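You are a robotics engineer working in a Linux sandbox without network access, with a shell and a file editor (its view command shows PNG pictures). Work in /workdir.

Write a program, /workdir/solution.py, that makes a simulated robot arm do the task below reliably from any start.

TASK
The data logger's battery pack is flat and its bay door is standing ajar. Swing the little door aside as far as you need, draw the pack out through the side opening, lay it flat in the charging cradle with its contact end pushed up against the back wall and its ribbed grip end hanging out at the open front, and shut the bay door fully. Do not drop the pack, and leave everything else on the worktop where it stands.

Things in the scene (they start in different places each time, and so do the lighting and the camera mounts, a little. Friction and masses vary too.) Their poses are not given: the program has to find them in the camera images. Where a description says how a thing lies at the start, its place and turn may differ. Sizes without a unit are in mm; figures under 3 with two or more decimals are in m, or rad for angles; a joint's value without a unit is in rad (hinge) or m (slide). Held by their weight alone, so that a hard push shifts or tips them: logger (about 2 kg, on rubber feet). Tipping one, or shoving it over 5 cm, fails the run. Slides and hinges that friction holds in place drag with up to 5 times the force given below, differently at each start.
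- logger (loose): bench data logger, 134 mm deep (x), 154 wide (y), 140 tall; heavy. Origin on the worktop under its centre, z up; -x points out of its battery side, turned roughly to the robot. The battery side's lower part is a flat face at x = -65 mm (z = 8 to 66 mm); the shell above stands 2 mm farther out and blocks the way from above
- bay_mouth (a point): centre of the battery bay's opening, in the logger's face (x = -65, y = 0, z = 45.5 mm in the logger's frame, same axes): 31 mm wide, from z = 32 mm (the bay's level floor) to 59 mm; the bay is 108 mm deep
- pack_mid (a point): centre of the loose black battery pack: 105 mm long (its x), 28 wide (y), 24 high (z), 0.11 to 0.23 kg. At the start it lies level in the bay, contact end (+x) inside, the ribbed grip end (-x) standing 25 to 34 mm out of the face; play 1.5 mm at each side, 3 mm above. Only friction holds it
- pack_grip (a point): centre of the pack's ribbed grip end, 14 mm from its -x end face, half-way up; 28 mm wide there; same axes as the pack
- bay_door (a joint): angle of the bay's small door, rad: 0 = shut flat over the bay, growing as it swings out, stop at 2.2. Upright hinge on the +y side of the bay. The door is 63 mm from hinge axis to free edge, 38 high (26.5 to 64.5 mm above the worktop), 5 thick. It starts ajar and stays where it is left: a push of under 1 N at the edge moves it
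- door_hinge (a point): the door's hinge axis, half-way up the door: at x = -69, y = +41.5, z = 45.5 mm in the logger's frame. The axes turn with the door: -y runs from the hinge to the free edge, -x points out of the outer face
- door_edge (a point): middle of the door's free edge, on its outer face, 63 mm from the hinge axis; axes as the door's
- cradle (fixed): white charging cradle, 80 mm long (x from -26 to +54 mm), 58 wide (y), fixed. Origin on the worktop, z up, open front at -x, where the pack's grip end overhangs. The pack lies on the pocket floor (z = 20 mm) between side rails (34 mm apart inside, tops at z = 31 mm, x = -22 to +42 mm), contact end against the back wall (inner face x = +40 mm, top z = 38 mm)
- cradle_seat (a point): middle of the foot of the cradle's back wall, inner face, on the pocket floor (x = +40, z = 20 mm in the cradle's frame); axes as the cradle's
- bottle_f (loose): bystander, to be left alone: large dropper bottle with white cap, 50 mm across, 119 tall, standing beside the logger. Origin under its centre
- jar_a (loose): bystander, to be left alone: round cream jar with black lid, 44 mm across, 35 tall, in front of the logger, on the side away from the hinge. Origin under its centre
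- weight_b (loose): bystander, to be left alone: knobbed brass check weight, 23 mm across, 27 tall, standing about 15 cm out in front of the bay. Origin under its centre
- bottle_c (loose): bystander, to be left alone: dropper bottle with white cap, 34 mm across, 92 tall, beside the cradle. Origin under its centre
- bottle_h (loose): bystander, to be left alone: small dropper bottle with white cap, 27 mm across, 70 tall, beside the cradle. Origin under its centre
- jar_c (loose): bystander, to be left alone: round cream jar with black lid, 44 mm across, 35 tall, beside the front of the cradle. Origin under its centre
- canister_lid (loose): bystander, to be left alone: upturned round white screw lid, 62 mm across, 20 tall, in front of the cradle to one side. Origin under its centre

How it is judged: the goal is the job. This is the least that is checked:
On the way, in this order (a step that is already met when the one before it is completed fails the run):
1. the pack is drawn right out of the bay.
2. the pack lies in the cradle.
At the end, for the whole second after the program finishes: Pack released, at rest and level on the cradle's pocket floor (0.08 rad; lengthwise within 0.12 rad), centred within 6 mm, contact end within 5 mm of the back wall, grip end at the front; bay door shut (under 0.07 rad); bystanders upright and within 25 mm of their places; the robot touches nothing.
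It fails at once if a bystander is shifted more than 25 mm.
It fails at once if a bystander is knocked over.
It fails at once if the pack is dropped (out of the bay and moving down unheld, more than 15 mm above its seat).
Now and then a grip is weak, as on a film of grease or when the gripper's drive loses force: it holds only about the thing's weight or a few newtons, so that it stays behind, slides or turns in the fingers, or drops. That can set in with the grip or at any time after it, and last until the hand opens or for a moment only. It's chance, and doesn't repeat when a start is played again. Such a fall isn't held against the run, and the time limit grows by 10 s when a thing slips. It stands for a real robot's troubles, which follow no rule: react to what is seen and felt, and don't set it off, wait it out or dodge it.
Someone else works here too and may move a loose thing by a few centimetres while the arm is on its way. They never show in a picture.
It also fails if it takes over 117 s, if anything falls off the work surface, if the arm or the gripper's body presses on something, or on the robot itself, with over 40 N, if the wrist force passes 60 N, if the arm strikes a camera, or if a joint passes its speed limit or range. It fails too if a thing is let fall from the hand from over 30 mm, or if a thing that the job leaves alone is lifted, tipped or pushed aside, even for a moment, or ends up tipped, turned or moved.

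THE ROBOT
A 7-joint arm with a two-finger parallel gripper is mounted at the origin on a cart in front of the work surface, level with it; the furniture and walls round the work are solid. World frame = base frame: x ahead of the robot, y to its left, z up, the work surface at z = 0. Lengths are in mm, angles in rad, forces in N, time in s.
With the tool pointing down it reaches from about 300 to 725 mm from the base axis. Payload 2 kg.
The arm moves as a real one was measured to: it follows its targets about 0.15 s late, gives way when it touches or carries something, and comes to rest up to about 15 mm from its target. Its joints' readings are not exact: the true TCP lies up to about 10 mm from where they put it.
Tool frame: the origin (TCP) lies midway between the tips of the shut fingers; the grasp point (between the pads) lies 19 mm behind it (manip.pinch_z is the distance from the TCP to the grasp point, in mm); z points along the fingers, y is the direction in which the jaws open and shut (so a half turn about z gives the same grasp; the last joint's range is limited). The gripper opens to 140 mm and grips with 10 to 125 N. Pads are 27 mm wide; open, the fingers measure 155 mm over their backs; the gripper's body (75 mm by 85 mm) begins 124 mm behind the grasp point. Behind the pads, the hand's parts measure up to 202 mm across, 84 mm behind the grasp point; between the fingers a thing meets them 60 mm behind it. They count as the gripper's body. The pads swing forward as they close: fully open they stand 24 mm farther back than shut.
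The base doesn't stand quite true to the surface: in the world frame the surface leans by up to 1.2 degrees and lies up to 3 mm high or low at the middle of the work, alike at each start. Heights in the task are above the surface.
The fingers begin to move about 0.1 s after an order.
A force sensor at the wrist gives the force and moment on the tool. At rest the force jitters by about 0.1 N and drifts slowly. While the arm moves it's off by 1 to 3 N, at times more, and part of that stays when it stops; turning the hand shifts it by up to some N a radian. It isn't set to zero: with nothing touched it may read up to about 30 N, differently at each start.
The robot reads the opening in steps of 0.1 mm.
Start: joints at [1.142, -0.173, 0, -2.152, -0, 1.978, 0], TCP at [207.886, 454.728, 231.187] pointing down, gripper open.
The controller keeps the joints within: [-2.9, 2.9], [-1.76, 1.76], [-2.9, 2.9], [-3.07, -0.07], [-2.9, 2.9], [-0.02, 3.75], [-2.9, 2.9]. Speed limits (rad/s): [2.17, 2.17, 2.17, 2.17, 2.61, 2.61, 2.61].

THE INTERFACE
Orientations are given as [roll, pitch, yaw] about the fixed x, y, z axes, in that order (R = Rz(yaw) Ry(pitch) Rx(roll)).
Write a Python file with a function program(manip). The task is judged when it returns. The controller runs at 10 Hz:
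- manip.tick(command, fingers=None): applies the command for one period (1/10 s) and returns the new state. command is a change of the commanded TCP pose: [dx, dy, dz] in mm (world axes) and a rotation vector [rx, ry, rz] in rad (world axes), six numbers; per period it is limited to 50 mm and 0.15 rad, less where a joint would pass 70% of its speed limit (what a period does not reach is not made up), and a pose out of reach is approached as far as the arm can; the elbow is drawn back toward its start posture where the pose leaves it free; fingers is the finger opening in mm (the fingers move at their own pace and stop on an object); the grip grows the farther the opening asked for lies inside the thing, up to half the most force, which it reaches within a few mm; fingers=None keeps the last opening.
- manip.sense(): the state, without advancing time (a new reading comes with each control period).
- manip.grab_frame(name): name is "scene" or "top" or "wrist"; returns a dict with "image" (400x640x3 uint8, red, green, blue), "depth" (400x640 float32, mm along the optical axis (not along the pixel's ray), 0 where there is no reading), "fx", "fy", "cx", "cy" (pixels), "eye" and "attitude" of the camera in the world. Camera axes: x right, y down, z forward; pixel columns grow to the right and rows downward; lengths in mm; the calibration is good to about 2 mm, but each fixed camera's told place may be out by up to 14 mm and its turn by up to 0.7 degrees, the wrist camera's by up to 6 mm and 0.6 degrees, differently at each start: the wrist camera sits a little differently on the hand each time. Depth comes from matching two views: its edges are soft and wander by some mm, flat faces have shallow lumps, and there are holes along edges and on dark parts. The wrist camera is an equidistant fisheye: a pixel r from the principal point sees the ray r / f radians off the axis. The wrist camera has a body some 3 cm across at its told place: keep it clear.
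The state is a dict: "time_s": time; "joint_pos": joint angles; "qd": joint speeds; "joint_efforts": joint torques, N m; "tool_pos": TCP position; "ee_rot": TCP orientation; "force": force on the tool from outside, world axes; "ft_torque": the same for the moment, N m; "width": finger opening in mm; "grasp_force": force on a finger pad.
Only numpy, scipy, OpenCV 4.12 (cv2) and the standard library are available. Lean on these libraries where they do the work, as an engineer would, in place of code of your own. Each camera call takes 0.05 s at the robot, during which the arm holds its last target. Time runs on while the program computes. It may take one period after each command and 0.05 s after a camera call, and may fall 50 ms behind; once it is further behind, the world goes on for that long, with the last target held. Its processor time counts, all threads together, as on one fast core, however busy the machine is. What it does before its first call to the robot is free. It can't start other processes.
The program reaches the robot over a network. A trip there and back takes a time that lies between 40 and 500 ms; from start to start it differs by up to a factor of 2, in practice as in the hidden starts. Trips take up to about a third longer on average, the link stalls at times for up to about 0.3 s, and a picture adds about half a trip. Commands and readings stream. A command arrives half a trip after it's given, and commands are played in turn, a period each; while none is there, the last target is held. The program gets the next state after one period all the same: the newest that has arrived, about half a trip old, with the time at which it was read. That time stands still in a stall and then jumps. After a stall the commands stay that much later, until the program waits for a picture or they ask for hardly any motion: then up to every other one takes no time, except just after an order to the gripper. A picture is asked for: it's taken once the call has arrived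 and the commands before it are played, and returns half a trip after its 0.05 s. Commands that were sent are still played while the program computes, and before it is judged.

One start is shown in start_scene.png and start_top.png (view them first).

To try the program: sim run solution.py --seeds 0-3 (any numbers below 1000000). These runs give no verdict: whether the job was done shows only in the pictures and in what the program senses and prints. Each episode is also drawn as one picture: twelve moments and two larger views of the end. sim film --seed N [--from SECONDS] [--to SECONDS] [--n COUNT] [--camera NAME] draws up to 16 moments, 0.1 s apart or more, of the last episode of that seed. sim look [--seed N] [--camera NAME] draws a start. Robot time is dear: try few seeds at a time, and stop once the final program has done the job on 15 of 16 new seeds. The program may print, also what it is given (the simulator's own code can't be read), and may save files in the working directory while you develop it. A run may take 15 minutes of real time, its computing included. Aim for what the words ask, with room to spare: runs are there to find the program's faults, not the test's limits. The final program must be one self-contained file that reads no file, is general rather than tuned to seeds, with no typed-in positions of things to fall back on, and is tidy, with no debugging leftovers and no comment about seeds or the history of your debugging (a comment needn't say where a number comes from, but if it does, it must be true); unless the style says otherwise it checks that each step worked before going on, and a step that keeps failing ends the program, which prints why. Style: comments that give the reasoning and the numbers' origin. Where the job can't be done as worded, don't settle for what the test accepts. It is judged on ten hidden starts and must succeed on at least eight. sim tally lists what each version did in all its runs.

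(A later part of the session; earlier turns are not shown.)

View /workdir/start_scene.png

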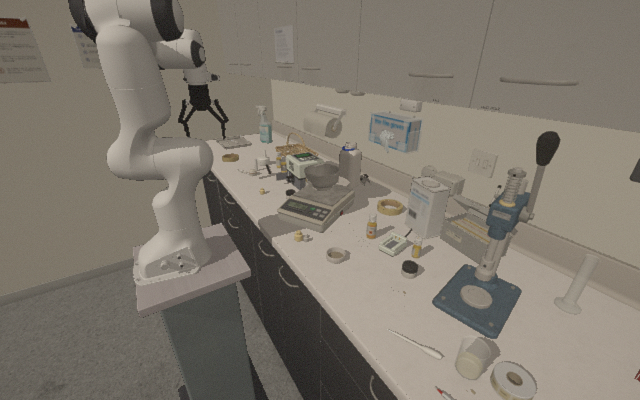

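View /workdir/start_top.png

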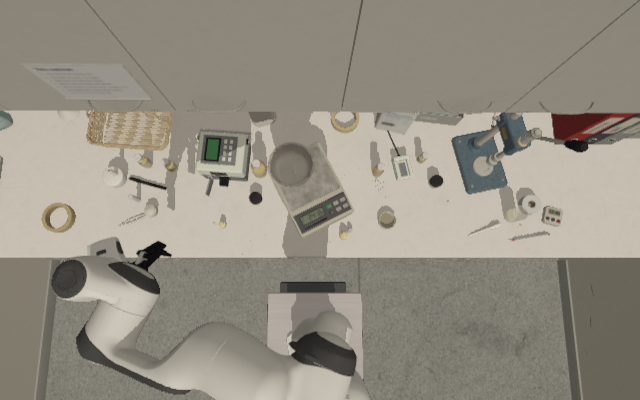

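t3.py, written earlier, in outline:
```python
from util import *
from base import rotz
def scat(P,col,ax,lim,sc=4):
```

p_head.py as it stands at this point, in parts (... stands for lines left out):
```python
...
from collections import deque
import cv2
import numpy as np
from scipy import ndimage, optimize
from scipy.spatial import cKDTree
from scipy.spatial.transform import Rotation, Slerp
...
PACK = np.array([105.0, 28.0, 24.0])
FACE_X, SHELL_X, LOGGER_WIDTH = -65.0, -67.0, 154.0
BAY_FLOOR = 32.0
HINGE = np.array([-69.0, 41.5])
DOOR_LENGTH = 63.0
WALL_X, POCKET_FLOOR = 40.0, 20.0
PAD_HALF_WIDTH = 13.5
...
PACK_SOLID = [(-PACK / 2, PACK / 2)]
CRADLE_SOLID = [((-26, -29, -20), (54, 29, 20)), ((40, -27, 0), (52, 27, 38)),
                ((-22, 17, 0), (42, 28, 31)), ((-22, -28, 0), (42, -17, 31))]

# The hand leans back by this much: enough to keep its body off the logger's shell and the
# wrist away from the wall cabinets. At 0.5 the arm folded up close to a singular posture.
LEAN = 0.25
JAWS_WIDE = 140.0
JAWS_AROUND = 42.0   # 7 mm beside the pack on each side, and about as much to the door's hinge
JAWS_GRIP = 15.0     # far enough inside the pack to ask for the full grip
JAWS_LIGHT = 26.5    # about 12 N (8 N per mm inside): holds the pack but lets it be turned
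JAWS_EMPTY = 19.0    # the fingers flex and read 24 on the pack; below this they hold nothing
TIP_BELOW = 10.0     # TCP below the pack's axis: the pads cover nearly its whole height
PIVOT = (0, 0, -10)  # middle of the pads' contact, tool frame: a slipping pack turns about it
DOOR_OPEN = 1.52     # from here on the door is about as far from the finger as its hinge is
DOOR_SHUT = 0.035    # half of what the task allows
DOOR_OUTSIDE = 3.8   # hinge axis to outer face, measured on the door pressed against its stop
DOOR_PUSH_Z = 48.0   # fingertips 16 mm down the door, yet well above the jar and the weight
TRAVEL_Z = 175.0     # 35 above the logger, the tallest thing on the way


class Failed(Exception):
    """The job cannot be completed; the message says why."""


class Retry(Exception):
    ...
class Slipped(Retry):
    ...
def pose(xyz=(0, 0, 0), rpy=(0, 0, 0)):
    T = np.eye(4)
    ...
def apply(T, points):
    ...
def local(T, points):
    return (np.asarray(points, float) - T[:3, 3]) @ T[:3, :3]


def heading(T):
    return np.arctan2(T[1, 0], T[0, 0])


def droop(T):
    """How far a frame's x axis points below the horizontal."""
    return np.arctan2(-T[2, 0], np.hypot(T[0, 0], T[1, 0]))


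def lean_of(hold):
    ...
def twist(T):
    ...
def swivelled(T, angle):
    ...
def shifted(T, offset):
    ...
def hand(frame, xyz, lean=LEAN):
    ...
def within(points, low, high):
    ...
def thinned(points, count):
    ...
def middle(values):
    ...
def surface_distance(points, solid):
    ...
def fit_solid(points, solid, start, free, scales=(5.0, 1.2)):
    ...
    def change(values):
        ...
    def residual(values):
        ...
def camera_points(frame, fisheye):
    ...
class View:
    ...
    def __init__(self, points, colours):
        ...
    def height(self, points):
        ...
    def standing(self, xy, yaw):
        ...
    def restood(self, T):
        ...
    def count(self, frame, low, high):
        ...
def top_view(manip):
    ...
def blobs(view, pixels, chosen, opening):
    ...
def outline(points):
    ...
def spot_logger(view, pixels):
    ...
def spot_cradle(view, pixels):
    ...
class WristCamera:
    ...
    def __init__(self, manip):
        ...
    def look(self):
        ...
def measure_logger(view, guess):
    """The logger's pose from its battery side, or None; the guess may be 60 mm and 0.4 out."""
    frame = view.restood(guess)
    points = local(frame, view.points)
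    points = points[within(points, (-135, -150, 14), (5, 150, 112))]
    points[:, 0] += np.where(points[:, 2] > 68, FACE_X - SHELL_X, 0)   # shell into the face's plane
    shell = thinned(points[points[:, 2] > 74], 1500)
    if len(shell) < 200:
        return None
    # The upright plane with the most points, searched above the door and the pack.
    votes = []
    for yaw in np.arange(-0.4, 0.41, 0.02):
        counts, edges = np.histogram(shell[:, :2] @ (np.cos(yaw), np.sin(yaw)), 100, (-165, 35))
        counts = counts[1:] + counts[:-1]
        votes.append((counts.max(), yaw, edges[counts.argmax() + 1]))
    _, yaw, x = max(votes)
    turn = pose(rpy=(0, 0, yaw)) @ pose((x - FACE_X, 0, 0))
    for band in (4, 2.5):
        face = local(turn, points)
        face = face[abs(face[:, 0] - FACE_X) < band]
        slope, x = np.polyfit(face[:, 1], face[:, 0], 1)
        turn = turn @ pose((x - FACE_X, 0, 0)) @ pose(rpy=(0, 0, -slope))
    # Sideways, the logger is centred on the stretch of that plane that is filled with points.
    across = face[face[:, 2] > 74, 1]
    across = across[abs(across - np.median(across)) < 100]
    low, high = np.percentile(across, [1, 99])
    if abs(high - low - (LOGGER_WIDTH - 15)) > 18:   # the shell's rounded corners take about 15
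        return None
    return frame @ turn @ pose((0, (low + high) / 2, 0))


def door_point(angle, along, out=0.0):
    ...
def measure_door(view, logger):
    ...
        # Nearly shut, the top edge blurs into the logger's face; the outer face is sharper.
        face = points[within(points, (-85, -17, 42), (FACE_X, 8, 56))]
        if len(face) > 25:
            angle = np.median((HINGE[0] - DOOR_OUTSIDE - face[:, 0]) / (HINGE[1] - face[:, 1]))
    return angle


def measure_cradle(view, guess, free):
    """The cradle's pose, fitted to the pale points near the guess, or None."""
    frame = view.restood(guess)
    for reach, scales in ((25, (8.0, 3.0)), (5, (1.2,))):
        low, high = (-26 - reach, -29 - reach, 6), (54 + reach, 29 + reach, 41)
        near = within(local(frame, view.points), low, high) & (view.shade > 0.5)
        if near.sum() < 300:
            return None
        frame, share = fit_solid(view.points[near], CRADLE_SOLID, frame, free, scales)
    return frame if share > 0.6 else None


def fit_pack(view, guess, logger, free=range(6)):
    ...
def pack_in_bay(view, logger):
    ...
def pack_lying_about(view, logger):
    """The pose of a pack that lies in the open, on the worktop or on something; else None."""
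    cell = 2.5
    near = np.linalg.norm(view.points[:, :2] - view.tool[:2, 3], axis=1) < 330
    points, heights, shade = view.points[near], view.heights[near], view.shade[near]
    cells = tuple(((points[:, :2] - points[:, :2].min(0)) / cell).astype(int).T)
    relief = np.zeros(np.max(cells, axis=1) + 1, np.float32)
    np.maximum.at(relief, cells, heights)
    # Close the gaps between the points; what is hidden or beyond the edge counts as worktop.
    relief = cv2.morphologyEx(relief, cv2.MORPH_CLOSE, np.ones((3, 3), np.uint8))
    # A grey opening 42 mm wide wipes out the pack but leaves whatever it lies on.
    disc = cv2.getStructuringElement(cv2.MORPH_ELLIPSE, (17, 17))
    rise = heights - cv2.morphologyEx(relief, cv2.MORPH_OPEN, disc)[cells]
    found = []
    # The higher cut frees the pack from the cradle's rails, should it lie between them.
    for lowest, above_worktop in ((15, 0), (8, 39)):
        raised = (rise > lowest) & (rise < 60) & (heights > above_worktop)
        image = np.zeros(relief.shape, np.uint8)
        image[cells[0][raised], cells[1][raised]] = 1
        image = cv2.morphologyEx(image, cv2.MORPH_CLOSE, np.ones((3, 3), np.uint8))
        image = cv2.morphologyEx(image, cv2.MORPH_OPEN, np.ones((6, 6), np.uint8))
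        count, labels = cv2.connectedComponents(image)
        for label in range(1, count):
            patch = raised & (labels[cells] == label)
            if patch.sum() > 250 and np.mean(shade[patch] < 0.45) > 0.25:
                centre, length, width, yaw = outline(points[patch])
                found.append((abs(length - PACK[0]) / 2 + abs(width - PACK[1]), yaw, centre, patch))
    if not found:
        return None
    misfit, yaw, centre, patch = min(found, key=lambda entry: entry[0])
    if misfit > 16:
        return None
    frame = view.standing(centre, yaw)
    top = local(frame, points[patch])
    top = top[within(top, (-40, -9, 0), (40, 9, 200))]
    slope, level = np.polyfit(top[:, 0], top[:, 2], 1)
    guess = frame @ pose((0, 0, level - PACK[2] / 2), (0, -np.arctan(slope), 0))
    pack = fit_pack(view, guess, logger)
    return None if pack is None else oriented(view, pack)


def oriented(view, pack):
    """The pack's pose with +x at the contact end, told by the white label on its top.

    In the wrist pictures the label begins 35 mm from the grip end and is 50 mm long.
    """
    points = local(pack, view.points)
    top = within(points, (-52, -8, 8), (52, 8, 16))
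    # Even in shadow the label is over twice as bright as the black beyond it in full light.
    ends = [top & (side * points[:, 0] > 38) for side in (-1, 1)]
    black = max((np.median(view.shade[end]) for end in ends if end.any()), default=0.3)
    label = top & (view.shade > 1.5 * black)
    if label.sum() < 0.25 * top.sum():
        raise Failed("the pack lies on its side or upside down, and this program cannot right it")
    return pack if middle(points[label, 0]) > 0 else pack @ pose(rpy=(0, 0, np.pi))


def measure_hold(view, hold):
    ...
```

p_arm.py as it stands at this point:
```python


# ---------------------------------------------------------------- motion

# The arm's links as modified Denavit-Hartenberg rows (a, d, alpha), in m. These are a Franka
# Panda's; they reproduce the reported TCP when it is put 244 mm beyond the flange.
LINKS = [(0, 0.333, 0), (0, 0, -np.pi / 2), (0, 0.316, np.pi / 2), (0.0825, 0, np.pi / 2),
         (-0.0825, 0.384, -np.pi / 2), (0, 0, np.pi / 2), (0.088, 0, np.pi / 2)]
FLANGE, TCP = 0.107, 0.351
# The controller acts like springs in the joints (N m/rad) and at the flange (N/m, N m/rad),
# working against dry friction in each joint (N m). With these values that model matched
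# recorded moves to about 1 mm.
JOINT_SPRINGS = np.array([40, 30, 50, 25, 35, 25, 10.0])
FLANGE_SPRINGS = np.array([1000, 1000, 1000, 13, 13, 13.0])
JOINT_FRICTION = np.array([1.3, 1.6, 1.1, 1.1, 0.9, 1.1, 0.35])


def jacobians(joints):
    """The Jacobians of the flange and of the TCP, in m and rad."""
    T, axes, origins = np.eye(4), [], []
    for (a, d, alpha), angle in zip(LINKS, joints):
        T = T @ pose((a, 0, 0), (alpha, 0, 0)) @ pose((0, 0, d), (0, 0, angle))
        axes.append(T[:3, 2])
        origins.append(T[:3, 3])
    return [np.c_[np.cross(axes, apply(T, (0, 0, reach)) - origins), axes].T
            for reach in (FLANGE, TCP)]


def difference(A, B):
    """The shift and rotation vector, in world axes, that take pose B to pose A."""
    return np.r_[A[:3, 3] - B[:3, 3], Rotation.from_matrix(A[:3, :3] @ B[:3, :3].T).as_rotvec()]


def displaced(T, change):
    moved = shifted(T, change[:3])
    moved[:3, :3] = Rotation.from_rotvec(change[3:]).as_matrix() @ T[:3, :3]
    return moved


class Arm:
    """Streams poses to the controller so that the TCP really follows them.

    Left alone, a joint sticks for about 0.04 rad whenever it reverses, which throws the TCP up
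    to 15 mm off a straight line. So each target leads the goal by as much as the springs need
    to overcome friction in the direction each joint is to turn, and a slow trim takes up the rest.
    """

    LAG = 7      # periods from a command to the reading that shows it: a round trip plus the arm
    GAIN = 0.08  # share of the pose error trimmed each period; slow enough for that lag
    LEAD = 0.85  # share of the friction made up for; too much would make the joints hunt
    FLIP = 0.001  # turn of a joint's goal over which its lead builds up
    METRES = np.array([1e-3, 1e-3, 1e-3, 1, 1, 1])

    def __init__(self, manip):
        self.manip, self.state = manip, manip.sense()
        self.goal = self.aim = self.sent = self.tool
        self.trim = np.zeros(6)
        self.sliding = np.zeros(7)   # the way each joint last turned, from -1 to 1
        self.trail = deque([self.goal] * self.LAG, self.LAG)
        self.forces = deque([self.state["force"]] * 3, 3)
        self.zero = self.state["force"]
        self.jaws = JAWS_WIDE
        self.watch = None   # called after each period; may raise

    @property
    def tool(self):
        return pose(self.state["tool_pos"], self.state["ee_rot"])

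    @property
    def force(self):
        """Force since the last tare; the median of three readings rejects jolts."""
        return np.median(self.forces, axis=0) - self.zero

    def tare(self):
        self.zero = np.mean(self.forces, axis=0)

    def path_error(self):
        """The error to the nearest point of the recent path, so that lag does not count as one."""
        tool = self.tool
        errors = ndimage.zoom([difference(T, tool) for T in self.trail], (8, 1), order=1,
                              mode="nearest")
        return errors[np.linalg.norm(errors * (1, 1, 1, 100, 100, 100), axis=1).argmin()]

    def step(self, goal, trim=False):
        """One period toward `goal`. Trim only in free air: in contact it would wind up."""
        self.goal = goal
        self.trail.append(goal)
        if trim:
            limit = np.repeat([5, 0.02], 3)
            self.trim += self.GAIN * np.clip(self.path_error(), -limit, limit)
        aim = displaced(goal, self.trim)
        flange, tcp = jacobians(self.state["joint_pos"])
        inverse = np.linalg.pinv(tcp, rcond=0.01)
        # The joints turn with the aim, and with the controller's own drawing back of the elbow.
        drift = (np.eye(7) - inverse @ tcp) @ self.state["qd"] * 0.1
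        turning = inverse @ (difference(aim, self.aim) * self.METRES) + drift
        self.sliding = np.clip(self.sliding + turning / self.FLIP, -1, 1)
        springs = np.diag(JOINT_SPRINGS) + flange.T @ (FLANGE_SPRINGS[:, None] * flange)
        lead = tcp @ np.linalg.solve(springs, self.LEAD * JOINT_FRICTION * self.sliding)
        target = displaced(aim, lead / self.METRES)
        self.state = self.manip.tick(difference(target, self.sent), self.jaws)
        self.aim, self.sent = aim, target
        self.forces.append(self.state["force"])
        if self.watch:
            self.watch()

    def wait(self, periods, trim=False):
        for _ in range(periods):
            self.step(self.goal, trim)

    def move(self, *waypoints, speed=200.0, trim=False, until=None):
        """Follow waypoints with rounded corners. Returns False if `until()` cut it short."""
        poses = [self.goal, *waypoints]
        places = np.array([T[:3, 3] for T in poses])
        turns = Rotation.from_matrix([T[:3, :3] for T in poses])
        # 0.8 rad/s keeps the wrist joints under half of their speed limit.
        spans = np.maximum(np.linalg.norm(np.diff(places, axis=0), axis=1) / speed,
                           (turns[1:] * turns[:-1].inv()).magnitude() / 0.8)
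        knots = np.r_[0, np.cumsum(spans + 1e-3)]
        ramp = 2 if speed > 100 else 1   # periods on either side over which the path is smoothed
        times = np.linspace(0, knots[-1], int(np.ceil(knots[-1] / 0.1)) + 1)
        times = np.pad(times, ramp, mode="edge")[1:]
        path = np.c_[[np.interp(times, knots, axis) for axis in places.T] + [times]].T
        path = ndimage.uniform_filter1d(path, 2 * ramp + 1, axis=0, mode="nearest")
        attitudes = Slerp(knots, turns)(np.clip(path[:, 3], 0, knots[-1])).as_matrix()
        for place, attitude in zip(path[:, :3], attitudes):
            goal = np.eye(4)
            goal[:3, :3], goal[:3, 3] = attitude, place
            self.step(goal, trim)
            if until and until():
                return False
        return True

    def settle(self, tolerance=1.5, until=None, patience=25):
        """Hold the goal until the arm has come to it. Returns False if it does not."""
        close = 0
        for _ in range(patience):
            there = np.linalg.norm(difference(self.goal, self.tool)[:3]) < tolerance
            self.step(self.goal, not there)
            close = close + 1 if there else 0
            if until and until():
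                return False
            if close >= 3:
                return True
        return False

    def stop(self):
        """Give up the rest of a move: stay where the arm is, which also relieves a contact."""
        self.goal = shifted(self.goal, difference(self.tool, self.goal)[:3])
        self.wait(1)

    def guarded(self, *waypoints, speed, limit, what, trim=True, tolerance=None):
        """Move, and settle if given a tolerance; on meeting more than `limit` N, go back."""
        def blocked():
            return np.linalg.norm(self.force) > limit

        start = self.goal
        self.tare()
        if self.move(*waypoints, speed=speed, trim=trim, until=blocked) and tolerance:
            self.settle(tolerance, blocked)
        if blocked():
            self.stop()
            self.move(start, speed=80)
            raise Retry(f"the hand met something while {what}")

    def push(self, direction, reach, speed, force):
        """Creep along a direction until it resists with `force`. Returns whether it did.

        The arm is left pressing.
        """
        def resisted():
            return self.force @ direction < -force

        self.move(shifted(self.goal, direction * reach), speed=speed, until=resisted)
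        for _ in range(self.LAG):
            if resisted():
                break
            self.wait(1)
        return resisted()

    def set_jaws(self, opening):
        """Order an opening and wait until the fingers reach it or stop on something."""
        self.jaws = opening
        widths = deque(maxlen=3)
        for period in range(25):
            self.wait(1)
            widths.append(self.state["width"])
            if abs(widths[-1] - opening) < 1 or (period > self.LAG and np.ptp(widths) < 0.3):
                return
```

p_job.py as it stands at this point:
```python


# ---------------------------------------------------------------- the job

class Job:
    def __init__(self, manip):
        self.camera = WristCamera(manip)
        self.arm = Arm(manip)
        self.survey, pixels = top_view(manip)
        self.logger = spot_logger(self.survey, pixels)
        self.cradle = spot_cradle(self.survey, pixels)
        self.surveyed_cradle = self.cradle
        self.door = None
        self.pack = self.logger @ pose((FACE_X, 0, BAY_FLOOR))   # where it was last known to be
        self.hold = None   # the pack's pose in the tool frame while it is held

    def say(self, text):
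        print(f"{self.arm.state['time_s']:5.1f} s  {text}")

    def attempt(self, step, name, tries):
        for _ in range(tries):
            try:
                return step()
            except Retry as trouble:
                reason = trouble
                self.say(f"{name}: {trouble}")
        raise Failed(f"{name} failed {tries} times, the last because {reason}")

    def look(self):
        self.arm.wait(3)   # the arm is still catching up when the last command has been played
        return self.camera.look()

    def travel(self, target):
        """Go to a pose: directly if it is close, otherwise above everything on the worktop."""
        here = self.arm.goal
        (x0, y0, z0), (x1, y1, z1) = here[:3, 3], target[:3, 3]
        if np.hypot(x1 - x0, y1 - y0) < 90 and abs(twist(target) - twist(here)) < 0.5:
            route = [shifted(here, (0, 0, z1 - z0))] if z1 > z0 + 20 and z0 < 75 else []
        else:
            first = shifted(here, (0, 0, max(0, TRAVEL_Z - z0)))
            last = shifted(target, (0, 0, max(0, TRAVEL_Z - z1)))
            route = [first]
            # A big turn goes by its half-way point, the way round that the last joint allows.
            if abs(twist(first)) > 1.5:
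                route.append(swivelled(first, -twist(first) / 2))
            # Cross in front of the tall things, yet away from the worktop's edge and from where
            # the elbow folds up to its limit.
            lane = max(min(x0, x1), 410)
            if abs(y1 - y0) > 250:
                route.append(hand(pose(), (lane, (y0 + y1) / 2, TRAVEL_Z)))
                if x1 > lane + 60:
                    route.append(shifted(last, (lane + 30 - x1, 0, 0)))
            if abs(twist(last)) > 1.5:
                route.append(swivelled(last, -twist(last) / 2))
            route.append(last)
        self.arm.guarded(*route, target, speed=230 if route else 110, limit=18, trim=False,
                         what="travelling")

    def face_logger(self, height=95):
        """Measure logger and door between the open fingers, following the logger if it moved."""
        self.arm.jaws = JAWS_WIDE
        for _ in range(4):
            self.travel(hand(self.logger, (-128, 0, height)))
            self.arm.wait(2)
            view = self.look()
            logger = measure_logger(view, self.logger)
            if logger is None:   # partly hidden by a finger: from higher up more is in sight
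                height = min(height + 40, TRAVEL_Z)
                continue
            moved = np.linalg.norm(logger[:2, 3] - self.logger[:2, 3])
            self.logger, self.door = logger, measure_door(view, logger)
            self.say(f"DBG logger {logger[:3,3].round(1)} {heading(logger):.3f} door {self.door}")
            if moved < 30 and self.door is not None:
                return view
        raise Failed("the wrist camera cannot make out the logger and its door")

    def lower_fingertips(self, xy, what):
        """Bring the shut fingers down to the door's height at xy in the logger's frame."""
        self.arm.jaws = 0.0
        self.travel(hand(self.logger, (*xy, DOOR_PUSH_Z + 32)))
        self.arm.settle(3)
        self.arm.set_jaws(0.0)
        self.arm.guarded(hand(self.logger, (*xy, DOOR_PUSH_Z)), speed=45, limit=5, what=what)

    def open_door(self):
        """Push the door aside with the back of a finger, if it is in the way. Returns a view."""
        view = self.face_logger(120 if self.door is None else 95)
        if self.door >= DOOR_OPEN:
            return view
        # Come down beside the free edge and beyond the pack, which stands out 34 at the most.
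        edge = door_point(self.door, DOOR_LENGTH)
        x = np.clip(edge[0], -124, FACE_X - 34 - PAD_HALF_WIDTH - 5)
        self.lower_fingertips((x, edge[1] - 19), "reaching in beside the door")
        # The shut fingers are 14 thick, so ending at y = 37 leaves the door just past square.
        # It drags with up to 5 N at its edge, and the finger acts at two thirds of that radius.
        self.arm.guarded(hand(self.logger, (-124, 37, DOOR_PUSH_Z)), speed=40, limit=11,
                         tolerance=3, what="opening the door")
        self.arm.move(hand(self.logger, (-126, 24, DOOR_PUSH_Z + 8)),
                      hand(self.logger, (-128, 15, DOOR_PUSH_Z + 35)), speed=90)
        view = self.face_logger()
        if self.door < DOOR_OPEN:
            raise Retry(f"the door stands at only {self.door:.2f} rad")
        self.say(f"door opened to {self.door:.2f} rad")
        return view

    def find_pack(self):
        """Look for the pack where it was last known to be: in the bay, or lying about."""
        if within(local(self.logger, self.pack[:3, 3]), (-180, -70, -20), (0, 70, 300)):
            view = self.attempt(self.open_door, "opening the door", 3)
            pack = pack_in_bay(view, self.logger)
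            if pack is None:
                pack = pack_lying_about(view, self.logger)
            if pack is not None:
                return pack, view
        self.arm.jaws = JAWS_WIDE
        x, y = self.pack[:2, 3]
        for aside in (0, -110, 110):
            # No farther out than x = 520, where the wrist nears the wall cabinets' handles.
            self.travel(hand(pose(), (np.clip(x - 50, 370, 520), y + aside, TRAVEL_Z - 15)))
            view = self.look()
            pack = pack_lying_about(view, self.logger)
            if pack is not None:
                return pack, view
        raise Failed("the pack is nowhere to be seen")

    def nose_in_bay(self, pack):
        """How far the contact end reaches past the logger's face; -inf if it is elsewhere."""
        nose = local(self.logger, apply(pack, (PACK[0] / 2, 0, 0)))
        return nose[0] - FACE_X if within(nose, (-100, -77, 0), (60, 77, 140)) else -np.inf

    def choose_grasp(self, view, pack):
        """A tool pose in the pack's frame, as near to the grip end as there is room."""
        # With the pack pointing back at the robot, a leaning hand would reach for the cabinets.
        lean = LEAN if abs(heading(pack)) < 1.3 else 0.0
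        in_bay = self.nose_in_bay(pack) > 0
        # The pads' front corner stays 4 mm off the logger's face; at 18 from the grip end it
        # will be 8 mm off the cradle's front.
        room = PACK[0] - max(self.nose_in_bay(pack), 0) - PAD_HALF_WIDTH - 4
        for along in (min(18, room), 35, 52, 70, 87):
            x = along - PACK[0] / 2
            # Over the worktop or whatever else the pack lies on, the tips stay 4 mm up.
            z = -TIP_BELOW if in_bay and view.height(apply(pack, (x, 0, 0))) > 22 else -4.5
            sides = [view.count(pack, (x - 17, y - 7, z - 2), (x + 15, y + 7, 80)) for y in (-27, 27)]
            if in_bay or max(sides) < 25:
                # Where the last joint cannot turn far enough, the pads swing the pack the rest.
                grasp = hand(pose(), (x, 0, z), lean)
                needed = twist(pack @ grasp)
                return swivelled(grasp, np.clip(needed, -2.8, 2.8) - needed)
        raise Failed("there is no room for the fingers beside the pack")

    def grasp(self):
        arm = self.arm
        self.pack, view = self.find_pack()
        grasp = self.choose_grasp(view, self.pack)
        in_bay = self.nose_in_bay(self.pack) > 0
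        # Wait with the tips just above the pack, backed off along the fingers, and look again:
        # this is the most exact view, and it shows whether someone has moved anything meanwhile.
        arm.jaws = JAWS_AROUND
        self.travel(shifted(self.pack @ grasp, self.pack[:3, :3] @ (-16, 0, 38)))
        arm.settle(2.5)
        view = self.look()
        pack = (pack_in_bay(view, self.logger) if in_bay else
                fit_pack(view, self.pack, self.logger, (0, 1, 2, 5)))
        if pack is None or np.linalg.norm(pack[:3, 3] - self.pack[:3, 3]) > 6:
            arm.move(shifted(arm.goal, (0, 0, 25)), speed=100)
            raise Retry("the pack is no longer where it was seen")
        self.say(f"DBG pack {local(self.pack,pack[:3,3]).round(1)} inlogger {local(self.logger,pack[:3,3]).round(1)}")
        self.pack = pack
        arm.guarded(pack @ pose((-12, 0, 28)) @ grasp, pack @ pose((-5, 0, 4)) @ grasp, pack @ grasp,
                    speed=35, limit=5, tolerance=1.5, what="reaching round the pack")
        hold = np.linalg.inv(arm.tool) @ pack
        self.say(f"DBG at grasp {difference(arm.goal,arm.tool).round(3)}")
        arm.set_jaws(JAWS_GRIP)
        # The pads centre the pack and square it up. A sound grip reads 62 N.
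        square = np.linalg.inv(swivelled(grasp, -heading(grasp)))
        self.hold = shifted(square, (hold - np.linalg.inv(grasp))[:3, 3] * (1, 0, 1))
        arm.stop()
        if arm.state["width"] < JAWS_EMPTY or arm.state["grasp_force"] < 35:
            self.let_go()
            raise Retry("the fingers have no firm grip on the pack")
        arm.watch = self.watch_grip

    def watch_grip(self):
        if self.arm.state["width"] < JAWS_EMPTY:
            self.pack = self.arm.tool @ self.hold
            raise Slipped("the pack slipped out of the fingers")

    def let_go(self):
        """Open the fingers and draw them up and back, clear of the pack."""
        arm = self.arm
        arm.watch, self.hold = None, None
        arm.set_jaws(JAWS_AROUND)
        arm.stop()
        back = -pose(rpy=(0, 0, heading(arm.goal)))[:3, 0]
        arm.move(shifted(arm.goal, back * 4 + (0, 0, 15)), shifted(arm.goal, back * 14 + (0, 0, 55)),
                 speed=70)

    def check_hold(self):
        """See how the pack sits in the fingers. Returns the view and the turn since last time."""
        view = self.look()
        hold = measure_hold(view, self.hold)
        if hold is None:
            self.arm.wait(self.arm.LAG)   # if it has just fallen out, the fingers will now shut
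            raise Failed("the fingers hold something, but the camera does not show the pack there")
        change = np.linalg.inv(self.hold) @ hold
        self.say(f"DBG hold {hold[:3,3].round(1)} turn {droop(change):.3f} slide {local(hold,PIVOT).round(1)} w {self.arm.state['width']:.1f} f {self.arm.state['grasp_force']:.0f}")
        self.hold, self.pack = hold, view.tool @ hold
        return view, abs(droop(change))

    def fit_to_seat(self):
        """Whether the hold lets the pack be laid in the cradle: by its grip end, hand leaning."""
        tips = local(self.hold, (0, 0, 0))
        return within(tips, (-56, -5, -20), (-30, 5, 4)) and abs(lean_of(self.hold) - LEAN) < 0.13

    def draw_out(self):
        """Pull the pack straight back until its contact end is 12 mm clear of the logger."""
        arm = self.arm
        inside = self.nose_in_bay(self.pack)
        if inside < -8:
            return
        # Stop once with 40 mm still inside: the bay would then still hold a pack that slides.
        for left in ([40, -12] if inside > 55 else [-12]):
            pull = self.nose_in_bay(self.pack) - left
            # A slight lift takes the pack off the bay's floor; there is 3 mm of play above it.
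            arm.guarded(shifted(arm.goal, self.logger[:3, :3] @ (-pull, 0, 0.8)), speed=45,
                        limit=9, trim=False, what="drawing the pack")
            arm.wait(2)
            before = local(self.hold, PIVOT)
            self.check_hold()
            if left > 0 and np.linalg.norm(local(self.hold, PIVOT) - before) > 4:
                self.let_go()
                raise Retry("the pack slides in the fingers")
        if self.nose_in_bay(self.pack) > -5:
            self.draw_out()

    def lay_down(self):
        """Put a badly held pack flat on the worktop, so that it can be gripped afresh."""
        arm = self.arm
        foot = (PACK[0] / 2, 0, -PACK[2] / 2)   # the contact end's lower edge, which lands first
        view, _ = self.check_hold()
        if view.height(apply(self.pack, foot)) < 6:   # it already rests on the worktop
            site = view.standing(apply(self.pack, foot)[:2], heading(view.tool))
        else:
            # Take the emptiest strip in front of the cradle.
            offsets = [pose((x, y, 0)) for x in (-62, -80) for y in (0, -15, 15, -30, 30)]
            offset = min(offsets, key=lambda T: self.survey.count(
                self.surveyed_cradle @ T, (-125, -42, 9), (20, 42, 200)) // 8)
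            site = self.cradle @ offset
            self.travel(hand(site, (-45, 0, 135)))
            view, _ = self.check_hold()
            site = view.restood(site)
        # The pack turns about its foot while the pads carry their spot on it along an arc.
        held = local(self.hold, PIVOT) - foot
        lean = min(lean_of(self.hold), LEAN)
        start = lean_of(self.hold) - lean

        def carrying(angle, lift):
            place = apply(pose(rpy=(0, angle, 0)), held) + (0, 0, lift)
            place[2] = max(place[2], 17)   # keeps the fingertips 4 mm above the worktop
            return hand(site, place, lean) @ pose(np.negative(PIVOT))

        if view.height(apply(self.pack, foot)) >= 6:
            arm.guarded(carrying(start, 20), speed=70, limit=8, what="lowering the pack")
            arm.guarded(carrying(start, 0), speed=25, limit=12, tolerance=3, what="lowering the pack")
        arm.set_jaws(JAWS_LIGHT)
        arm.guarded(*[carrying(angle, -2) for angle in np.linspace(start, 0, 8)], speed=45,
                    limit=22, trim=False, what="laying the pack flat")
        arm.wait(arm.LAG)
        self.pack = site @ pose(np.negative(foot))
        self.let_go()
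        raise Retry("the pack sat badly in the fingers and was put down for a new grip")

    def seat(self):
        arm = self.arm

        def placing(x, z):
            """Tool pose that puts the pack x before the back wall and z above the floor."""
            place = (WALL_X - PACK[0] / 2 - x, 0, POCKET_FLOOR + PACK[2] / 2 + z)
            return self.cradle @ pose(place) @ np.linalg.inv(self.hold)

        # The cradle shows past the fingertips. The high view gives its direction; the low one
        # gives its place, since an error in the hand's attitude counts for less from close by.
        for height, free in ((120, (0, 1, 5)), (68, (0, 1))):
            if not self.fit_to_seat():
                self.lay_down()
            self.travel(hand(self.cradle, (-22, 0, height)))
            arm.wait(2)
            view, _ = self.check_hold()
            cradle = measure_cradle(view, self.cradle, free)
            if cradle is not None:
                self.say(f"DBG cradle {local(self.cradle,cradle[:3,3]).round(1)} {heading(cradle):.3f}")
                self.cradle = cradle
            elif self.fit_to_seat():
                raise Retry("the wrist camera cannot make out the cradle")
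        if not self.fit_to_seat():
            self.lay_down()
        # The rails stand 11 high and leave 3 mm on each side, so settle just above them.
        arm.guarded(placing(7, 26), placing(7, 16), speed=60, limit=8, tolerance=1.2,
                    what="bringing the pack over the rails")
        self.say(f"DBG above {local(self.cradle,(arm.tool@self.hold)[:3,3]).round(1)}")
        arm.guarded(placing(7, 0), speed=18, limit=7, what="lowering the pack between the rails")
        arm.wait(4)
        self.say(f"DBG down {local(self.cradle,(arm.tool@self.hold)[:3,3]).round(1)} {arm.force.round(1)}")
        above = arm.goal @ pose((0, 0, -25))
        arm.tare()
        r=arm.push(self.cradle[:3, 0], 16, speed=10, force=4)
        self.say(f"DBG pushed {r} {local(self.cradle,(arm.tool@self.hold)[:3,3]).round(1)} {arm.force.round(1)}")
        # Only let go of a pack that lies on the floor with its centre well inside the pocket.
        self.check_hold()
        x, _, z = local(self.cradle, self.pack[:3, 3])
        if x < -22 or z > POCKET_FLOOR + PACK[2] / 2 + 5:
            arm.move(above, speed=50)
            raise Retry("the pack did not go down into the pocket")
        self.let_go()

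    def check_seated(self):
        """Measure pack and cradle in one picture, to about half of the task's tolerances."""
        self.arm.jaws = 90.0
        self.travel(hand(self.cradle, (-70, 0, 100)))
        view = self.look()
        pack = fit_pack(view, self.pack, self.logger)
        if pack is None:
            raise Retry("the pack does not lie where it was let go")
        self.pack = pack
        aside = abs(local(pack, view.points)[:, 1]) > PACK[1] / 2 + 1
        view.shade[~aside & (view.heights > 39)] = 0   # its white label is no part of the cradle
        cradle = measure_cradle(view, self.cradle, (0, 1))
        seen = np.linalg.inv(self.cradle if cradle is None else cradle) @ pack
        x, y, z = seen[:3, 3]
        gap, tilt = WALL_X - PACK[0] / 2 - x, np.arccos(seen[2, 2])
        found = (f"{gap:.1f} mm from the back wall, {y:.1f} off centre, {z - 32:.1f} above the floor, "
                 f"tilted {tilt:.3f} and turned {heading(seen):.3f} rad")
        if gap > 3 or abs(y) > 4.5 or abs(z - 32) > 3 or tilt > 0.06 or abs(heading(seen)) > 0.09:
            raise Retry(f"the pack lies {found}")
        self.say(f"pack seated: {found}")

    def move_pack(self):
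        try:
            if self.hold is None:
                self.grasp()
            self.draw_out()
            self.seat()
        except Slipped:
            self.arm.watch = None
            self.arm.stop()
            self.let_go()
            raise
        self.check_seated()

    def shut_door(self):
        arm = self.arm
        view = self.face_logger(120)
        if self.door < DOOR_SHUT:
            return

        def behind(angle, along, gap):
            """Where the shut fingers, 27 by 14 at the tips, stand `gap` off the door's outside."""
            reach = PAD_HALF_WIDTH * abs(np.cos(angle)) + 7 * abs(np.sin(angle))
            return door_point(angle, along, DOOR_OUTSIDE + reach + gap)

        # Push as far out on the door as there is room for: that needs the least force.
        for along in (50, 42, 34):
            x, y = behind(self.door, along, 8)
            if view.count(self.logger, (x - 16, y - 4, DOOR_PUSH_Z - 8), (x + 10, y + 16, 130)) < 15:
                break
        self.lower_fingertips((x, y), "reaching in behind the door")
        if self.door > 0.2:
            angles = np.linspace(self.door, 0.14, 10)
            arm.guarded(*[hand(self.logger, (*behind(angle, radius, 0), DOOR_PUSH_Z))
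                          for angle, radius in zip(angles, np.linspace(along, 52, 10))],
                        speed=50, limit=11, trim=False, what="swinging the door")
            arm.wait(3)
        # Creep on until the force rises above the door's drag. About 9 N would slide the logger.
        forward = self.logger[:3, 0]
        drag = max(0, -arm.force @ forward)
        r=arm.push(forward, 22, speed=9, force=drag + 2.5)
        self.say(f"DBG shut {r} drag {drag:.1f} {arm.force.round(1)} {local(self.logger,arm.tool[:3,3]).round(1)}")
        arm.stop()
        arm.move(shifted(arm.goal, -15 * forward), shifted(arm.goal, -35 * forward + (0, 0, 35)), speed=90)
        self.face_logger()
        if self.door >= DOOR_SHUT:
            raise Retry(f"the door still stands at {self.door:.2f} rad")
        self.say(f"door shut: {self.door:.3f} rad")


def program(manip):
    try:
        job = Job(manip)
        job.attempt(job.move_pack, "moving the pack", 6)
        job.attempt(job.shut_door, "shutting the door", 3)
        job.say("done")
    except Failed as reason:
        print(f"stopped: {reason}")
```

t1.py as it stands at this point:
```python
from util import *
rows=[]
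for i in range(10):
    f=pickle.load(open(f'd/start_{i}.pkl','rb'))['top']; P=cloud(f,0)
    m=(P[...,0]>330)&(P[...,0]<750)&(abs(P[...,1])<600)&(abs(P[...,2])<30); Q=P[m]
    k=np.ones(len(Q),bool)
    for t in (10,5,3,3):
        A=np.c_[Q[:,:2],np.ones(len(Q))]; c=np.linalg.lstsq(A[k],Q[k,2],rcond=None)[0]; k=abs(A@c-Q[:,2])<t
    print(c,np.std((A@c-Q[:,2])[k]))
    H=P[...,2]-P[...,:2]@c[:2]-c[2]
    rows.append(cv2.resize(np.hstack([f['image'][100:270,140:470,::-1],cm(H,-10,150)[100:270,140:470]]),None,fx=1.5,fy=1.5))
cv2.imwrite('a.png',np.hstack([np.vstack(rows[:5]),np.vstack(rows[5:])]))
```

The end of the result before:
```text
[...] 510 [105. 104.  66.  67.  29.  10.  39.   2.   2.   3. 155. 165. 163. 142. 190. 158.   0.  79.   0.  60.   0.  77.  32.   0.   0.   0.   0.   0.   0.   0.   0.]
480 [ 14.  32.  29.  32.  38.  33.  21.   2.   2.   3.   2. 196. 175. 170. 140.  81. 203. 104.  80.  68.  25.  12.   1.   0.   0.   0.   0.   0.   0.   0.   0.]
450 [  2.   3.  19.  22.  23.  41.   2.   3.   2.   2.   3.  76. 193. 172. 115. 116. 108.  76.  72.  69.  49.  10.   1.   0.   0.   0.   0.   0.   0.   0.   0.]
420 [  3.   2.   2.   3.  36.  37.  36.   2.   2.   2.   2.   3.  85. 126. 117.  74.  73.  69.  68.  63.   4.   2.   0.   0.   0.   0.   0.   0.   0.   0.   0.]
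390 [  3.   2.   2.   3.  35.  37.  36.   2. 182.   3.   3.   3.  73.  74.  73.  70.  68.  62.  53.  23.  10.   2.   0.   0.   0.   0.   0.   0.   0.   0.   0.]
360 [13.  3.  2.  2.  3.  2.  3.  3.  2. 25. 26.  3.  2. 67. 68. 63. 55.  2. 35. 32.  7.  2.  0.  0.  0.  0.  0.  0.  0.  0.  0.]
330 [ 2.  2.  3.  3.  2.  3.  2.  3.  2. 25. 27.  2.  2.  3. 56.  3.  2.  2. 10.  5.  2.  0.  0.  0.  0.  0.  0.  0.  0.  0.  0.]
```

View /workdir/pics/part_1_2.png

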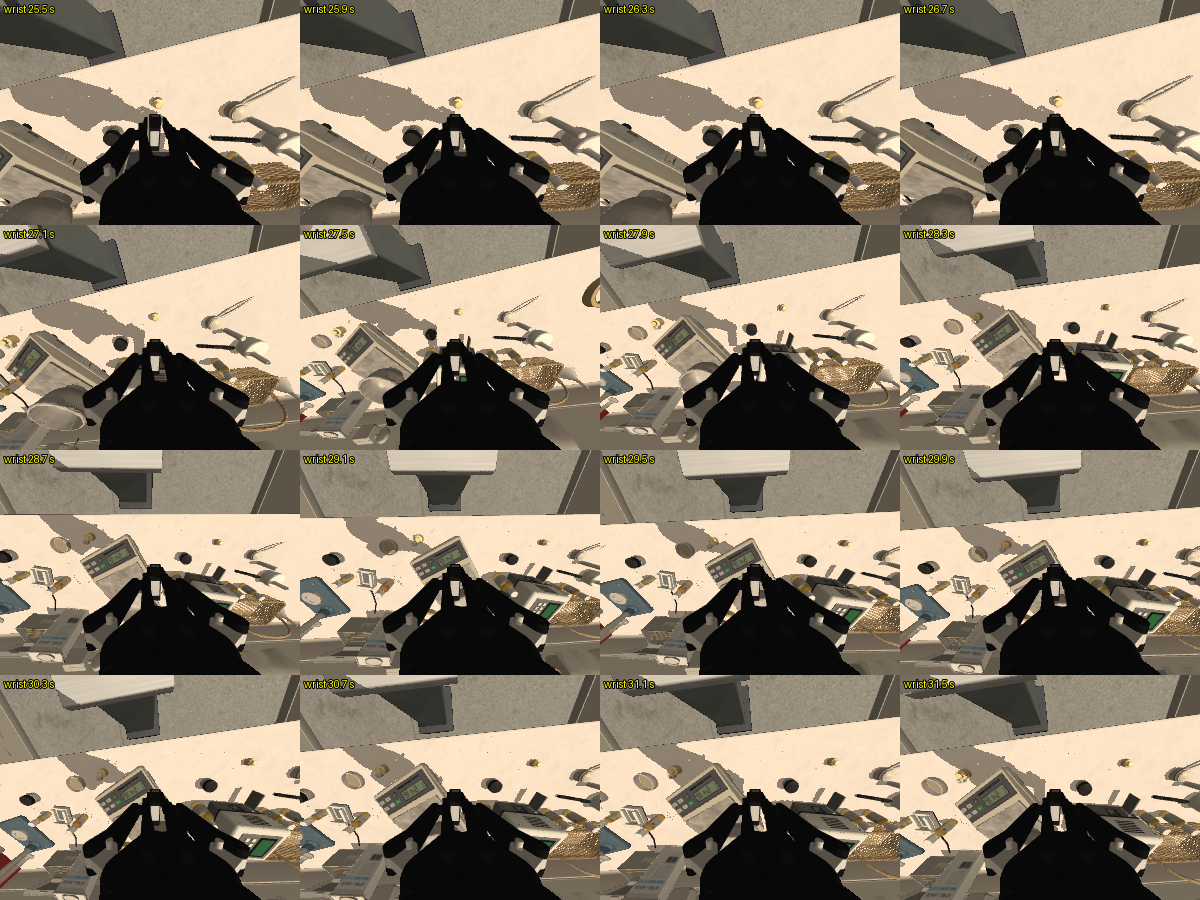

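```bash
cd /workdir; python3 - <<'E'
s=open('p_head.py').read()
s=s.replace("TRAVEL_Z = 175.0     # 35 above the logger, the tallest thing on the way\n","LANE_X = 400.0       # where the hand crosses; much nearer the base, joint 4 reaches its limit\n")
s=s.replace("JAWS_LIGHT = 26.5    # about 12 N (8 N per mm inside): holds the pack but lets it be turned","JAWS_LIGHT = 27.3    # about 10 N (14 N per mm inside): holds the pack but lets it be turned")
s=s.replace('''def measure_cradle(view, guess, free):
    """The cradle's pose, fitted to the pale points near the guess, or None."""
    frame = view.restood(guess)
''','''def measure_cradle(view, guess, free, pack):
    """The cradle's pose, fitted to the points near the guess that are not the pack's, or None."""
    frame = view.restood(guess)
    # White in the hand's shadow is still 0.45 as bright as the worktop; the fingers are darker.
    usable = (view.shade > 0.3) & (surface_distance(local(pack, view.points), PACK_SOLID) > 2.5)
''').replace("low, high) & (view.shade > 0.5)","low, high) & usable")
a=s.index("    if not found:\n        return None\n    misfit, yaw"); b=s.index("def oriented")
s=s[:a]+'''    for misfit, yaw, centre, patch in sorted(found, key=lambda entry: entry[0]):
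        frame = view.standing(centre, yaw)
        top = local(frame, points[patch])
        top = top[within(top, (-40, -9, 0), (40, 9, 200))]
        if misfit > 16 or len(top) < 50:
            continue
        slope, level = np.polyfit(top[:, 0], top[:, 2], 1)
        guess = frame @ pose((0, 0, level - PACK[2] / 2), (0, -np.arctan(slope), 0))
        pack = fit_pack(view, guess, logger)
        pack = None if pack is None else oriented(view, pack)
        if pack is not None:
            return pack
    return None


'''+s[b:]
s=s.replace('''        raise Failed("the pack lies on its side or upside down, and this program cannot right it")
''','''        return None
''').replace("told by the white label on its top.\n","told by the white label on its top.\n\n    None if the label is not uppermost.").replace("uppermost.\n    In the wrist pictures the label begins","uppermost. In the wrist pictures it begins").replace("grip end and is 50 mm long","grip end\n    and is 50 mm long")
s=s.replace("lies in the open, on the worktop or on something; else None","lies right way up on the worktop or on something; else None")
open('p_head.py','w').write(s)

s=open('p_arm.py').read()
s=s.replace('''        self.state = self.manip.tick(difference(target, self.sent), self.jaws)
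        self.aim, self.sent = aim, target
''','''        # The controller drops what it cannot do in a period, so ask for well under its limits.
        command = difference(target, self.sent)
        command /= max(1, np.linalg.norm(command[:3]) / 32, np.linalg.norm(command[3:]) / 0.11)
        self.state = self.manip.tick(command, self.jaws)
        self.aim, self.sent = aim, displaced(self.sent, command)
''').replace("np.repeat([5, 0.02], 3)","np.repeat([8, 0.02], 3)")
a=s.index("    def guarded"); b=s.index("    def push")
s=s[:a]+'''    def guarded(self, *waypoints, speed, limit, what, trim=True, tolerance=None):
        """Move, and settle if given a tolerance. On meeting more than `limit` N, back away."""
        passed, old_trim = [self.goal], self.trim.copy()

        def blocked():
            passed.append(self.goal)
            return np.linalg.norm(self.force) > limit

        self.tare()
        if self.move(*waypoints, speed=speed, trim=trim, until=blocked) and tolerance:
            self.settle(tolerance, blocked)
        if blocked():
            self.trim = old_trim
            self.stop()
            # Go back the way it came, which is known to be free, by up to 40 mm.
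            distances = [np.linalg.norm(difference(T, self.goal)[:3]) for T in passed]
            back = int(np.argmin(distances))
            while back > 0 and distances[back] < 40:
                back -= 1
            self.move(passed[back], speed=80)
            raise Retry(f"the hand met something while {what}")
        if tolerance and np.linalg.norm(difference(self.goal, self.tool)[:3]) > 2 * tolerance:
            raise Retry(f"the arm did not come to its place while {what}")

'''+s[b:]
open('p_arm.py','w').write(s)

s=open('p_job.py').read()
s=s.replace('''        self.door = None
''','''        # Travel 55 mm above the tallest thing between the two. The soft depth hides a thin
        # rim's last 10 mm, and at speed the pack's nose hangs up to 20 mm below the TCP's path.
        sides = self.logger[1, 3], self.cradle[1, 3]
        between = within(self.survey.points, (330, min(sides), -50), (650, max(sides), 210))
        self.travel_z = np.percentile(self.survey.points[between, 2], 99.5) + 55
        self.say(f"DBG travel {self.travel_z:.0f}")
        self.door = None
''')
a=s.index("            first = shifted(here"); b=s.index("    def face_logger")
s=s[:a]+'''            # Rising a little backward keeps the pack's nose off the logger's face.
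            rise = max(0, self.travel_z - z0)
            first = shifted(here, -0.15 * rise * ahead(here) + (0, 0, rise))
            last = shifted(target, (min(0, FARTHEST_HIGH - x1), 0, max(0, self.travel_z - z1)))
            route = [first]
            # A big turn goes by its half-way point, the way round that the last joint allows.
            if abs(twist(first)) > 1.5:
                route.append(swivelled(first, -twist(first) / 2))
            if abs(y1 - y0) > 250:
                route.append(hand(pose(), (LANE_X, (y0 + y1) / 2, self.travel_z)))
                if x1 > LANE_X + 60:
                    route.append(shifted(last, (LANE_X + 30 - last[0, 3], 0, 0)))
            if abs(twist(last)) > 1.5:
                route.append(swivelled(last, -twist(last) / 2))
            route.append(last)
        self.arm.guarded(*route, target, speed=230 if route else 110, limit=14, trim=False,
                         what="travelling")

'''+s[b:]
s=s.replace("min(height + 40, TRAVEL_Z)","min(height + 40, self.travel_z)")
s=s.replace('''            # No farther out than x = 520, where the wrist nears the wall cabinets' handles.
            self.travel(hand(pose(), (np.clip(x - 50, 370, 520), y + aside, TRAVEL_Z - 15)))
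''','''            above = (np.clip(x - 50, LANE_X - 20, FARTHEST_HIGH), y + aside, self.travel_z - 20)
            self.travel(hand(pose(), above))
''').replace('"the pack is nowhere to be seen"','"the pack is out of sight, or lies on its side or upside down"')
s=s.replace("        back = -pose(rpy=(0, 0, heading(arm.goal)))[:3, 0]\n","        back = -ahead(arm.goal)\n")
s=s.replace('''        self.arm.guarded(hand(self.logger, (-124, 37, DOOR_PUSH_Z)), speed=40, limit=11,
                         tolerance=3, what="opening the door")
''','''        # The trim makes up for the arm giving way, and is put back afterwards.
        trim = self.arm.trim.copy()
        self.arm.guarded(hand(self.logger, (-124, 37, DOOR_PUSH_Z)), speed=40, limit=11,
                         tolerance=3, what="opening the door")
        self.arm.trim = trim
''')
a=s.index("    def lay_down"); b=s.index("    def seat")
s=s[:a]+'''    def lay_down(self):
        """Put a badly held pack flat on the worktop, so that it can be gripped afresh."""
        arm = self.arm
        foot = (PACK[0] / 2, 0, -PACK[2] / 2)   # the contact end's lower edge, which lands first
        view, _ = self.check_hold()
        swinging = False
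        landed = view.height(apply(self.pack, foot)) < 6
        if landed:
            site = view.standing(apply(self.pack, foot)[:2], heading(view.tool))
            lean = lean_of(self.hold) - droop(self.pack)
        else:
            # Take the emptiest strip in front of the cradle.
            offsets = [pose((x, y, 0)) for x in (-62, -80) for y in (0, -15, 15, -30, 30)]
            offset = min(offsets, key=lambda T: self.survey.count(
                self.surveyed_cradle @ T, (-125, -42, 9), (20, 42, 200)) // 8)
            site = self.cradle @ offset
            # A pack that hangs upright would jam, so the hand leans more to start it turning.
            # If the pack does not follow, it swings freely and needs no such help.
            lean = min(lean_of(self.hold), LEAN) + (0.35 if lean_of(self.hold) > 1.2 else 0)
            self.travel(hand(site, (-45, 0, 135), lean))
            view, turn = self.check_hold()
            site, swinging = view.restood(site), turn > 0.2
        held = local(self.hold, PIVOT) - foot
        slope = lean_of(self.hold) - lean

        def carrying(share, lift):
            """The pack turns about its foot while the pads take their spot on it along an arc."""
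            place = apply(pose(rpy=(0, share * slope, 0)), held) + (0, 0, lift)
            place[2] = max(place[2], 17)   # keeps the fingertips 4 mm above the worktop
            leaning = share * lean + (1 - share) * min(lean, LEAN)
            return hand(site, place, leaning) @ pose(np.negative(PIVOT))

        if not landed:
            arm.guarded(carrying(1, 20), speed=70, limit=8, what="lowering the pack")
            arm.guarded(carrying(1, 0), speed=25, limit=12, what="lowering the pack")
            arm.wait(3)
        if not swinging:
            arm.set_jaws(JAWS_LIGHT)
        # Pressing by a few mm, which is a few N, keeps the foot from skidding.
        press = 2 if swinging else 6
        arm.guarded(*[carrying(share, -1 - press * share) for share in np.linspace(1, 0, 8)],
                    speed=45, limit=22, trim=False, what="laying the pack flat")
        self.check_hold()
        if abs(droop(self.pack)) > 0.3:   # its centre would still fall by over 15 mm
            arm.set_jaws(JAWS_GRIP)
            raise Retry("the pack did not come to lie flat")
        self.let_go()
        raise Retry("the pack sat badly in the fingers and was put down for a new grip")

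'''+s[b:]
s=s.replace("for height, free in ((120, (0, 1, 5)), (68, (0, 1))):","for place, free in (((0, 0, 105), (0, 1, 5)), ((-8, 0, 64), (0, 1))):").replace("hand(self.cradle, (-22, 0, height))","hand(self.cradle, place)")
s=s.replace("measure_cradle(view, self.cradle, free)","measure_cradle(view, self.cradle, free, self.pack)")
s=s.replace('''        aside = abs(local(pack, view.points)[:, 1]) > PACK[1] / 2 + 1
        view.shade[~aside & (view.heights > 39)] = 0   # its white label is no part of the cradle
        cradle = measure_cradle(view, self.cradle, (0, 1))''','''        cradle = measure_cradle(view, self.cradle, (0, 1), pack)''')
s=s.replace('''            cradle = measure_cradle(view, self.cradle, free, self.pack)
            if cradle is not None:
                self.say(f"DBG cradle {local(self.cradle,cradle[:3,3]).round(1)} {heading(cradle):.3f}")
                self.cradle = cradle
            elif self.fit_to_seat():
                raise Retry("the wrist camera cannot make out the cradle")
        if not self.fit_to_seat():
            self.lay_down()
''','''            if not self.fit_to_seat():
                self.lay_down()
            cradle = measure_cradle(view, self.cradle, free, self.pack)
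            if cradle is None:
                raise Retry("the wrist camera cannot make out the cradle")
            self.say(f"DBG cradle {local(self.cradle,cradle[:3,3]).round(1)} {heading(cradle):.3f}")
            self.cradle = cradle
''').replace('''            if not self.fit_to_seat():
                self.lay_down()
            self.travel(hand(self.cradle, place))''','''            self.travel(hand(self.cradle, place))''').replace('''        # The cradle shows past the fingertips.''','''        if not self.fit_to_seat():
            self.lay_down()
        # The cradle shows past the fingertips.''')
open('p_job.py','w').write(s)
s=open('p_head.py').read()
s=s.replace('''def droop(T)''','''def ahead(T):
    return np.array([np.cos(heading(T)), np.sin(heading(T)), 0])


def droop(T)''')
s=s.replace("LANE_X =","FARTHEST_HIGH = 540.0   # farthest TCP x at travel height: keeps the wrist off the wall cabinets\nLANE_X =")
open('p_head.py','w').write(s)
E
cat > t10.py <<'E'
from t3 import *
exec(open('p_head.py').read())
np.set_printoptions(precision=2,suppress=True,linewidth=250)
class M:
    i=0
    def sense(s): return fr[s.i][2]
    def grab_frame(s,n): return fr[s.i][1]
log,fr=pickle.load(open('d/r_14936900.pkl','rb'))
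m=M(); cam=WristCamera(m); m.i=1; top,px=top_view(m); C=spot_cradle(top,px)
for m.i in (10,12,13,14,15,16,17,18):
    v=cam.look(); c=measure_cradle(v,C,(0,1,5) if m.i%2==0 else (0,1),pose()); print(m.i,c[:3,3],heading(c)); C=c
for i in range(3):
  for n in ('top',):
    P=cloud(pickle.load(open(f'd/start_{i}.pkl','rb'))[n],0); k=within(P,(560,-500,400),(640,500,620)); Q=P[k]
    print([(z,int(np.percentile(Q[abs(Q[:,2]-z)<10,0],.5))) for z in range(450,600,20) if (abs(Q[:,2]-z)<10).any()])
E
python3 t10.py
```

```text
10 [496.89 396.95   4.08] -0.16314716935498494
12 [496.16 394.01   2.87] -0.18363724098936607
13 [495.31 395.24   2.41] -0.18361680092879343
14 [496.5  394.03   2.87] -0.17260001339178807
15 [495.3  395.29   2.49] -0.17258109975530114
16 [496.51 393.96   2.99] -0.17490142933644587
17 [495.34 395.08   2.47] -0.17488195990973548
18 [496.47 393.9    2.97] -0.19349970076355072
[(450, 619), (470, 610), (490, 604), (510, 602), (530, 604), (550, 607), (570, 607), (590, 608)]
[(450, 597), (470, 588), (490, 586), (510, 587), (530, 591), (550, 592), (570, 593), (590, 595)]
[(450, 621), (470, 614), (490, 605), (510, 602), (530, 601), (550, 608), (570, 609), (590, 609)]
```

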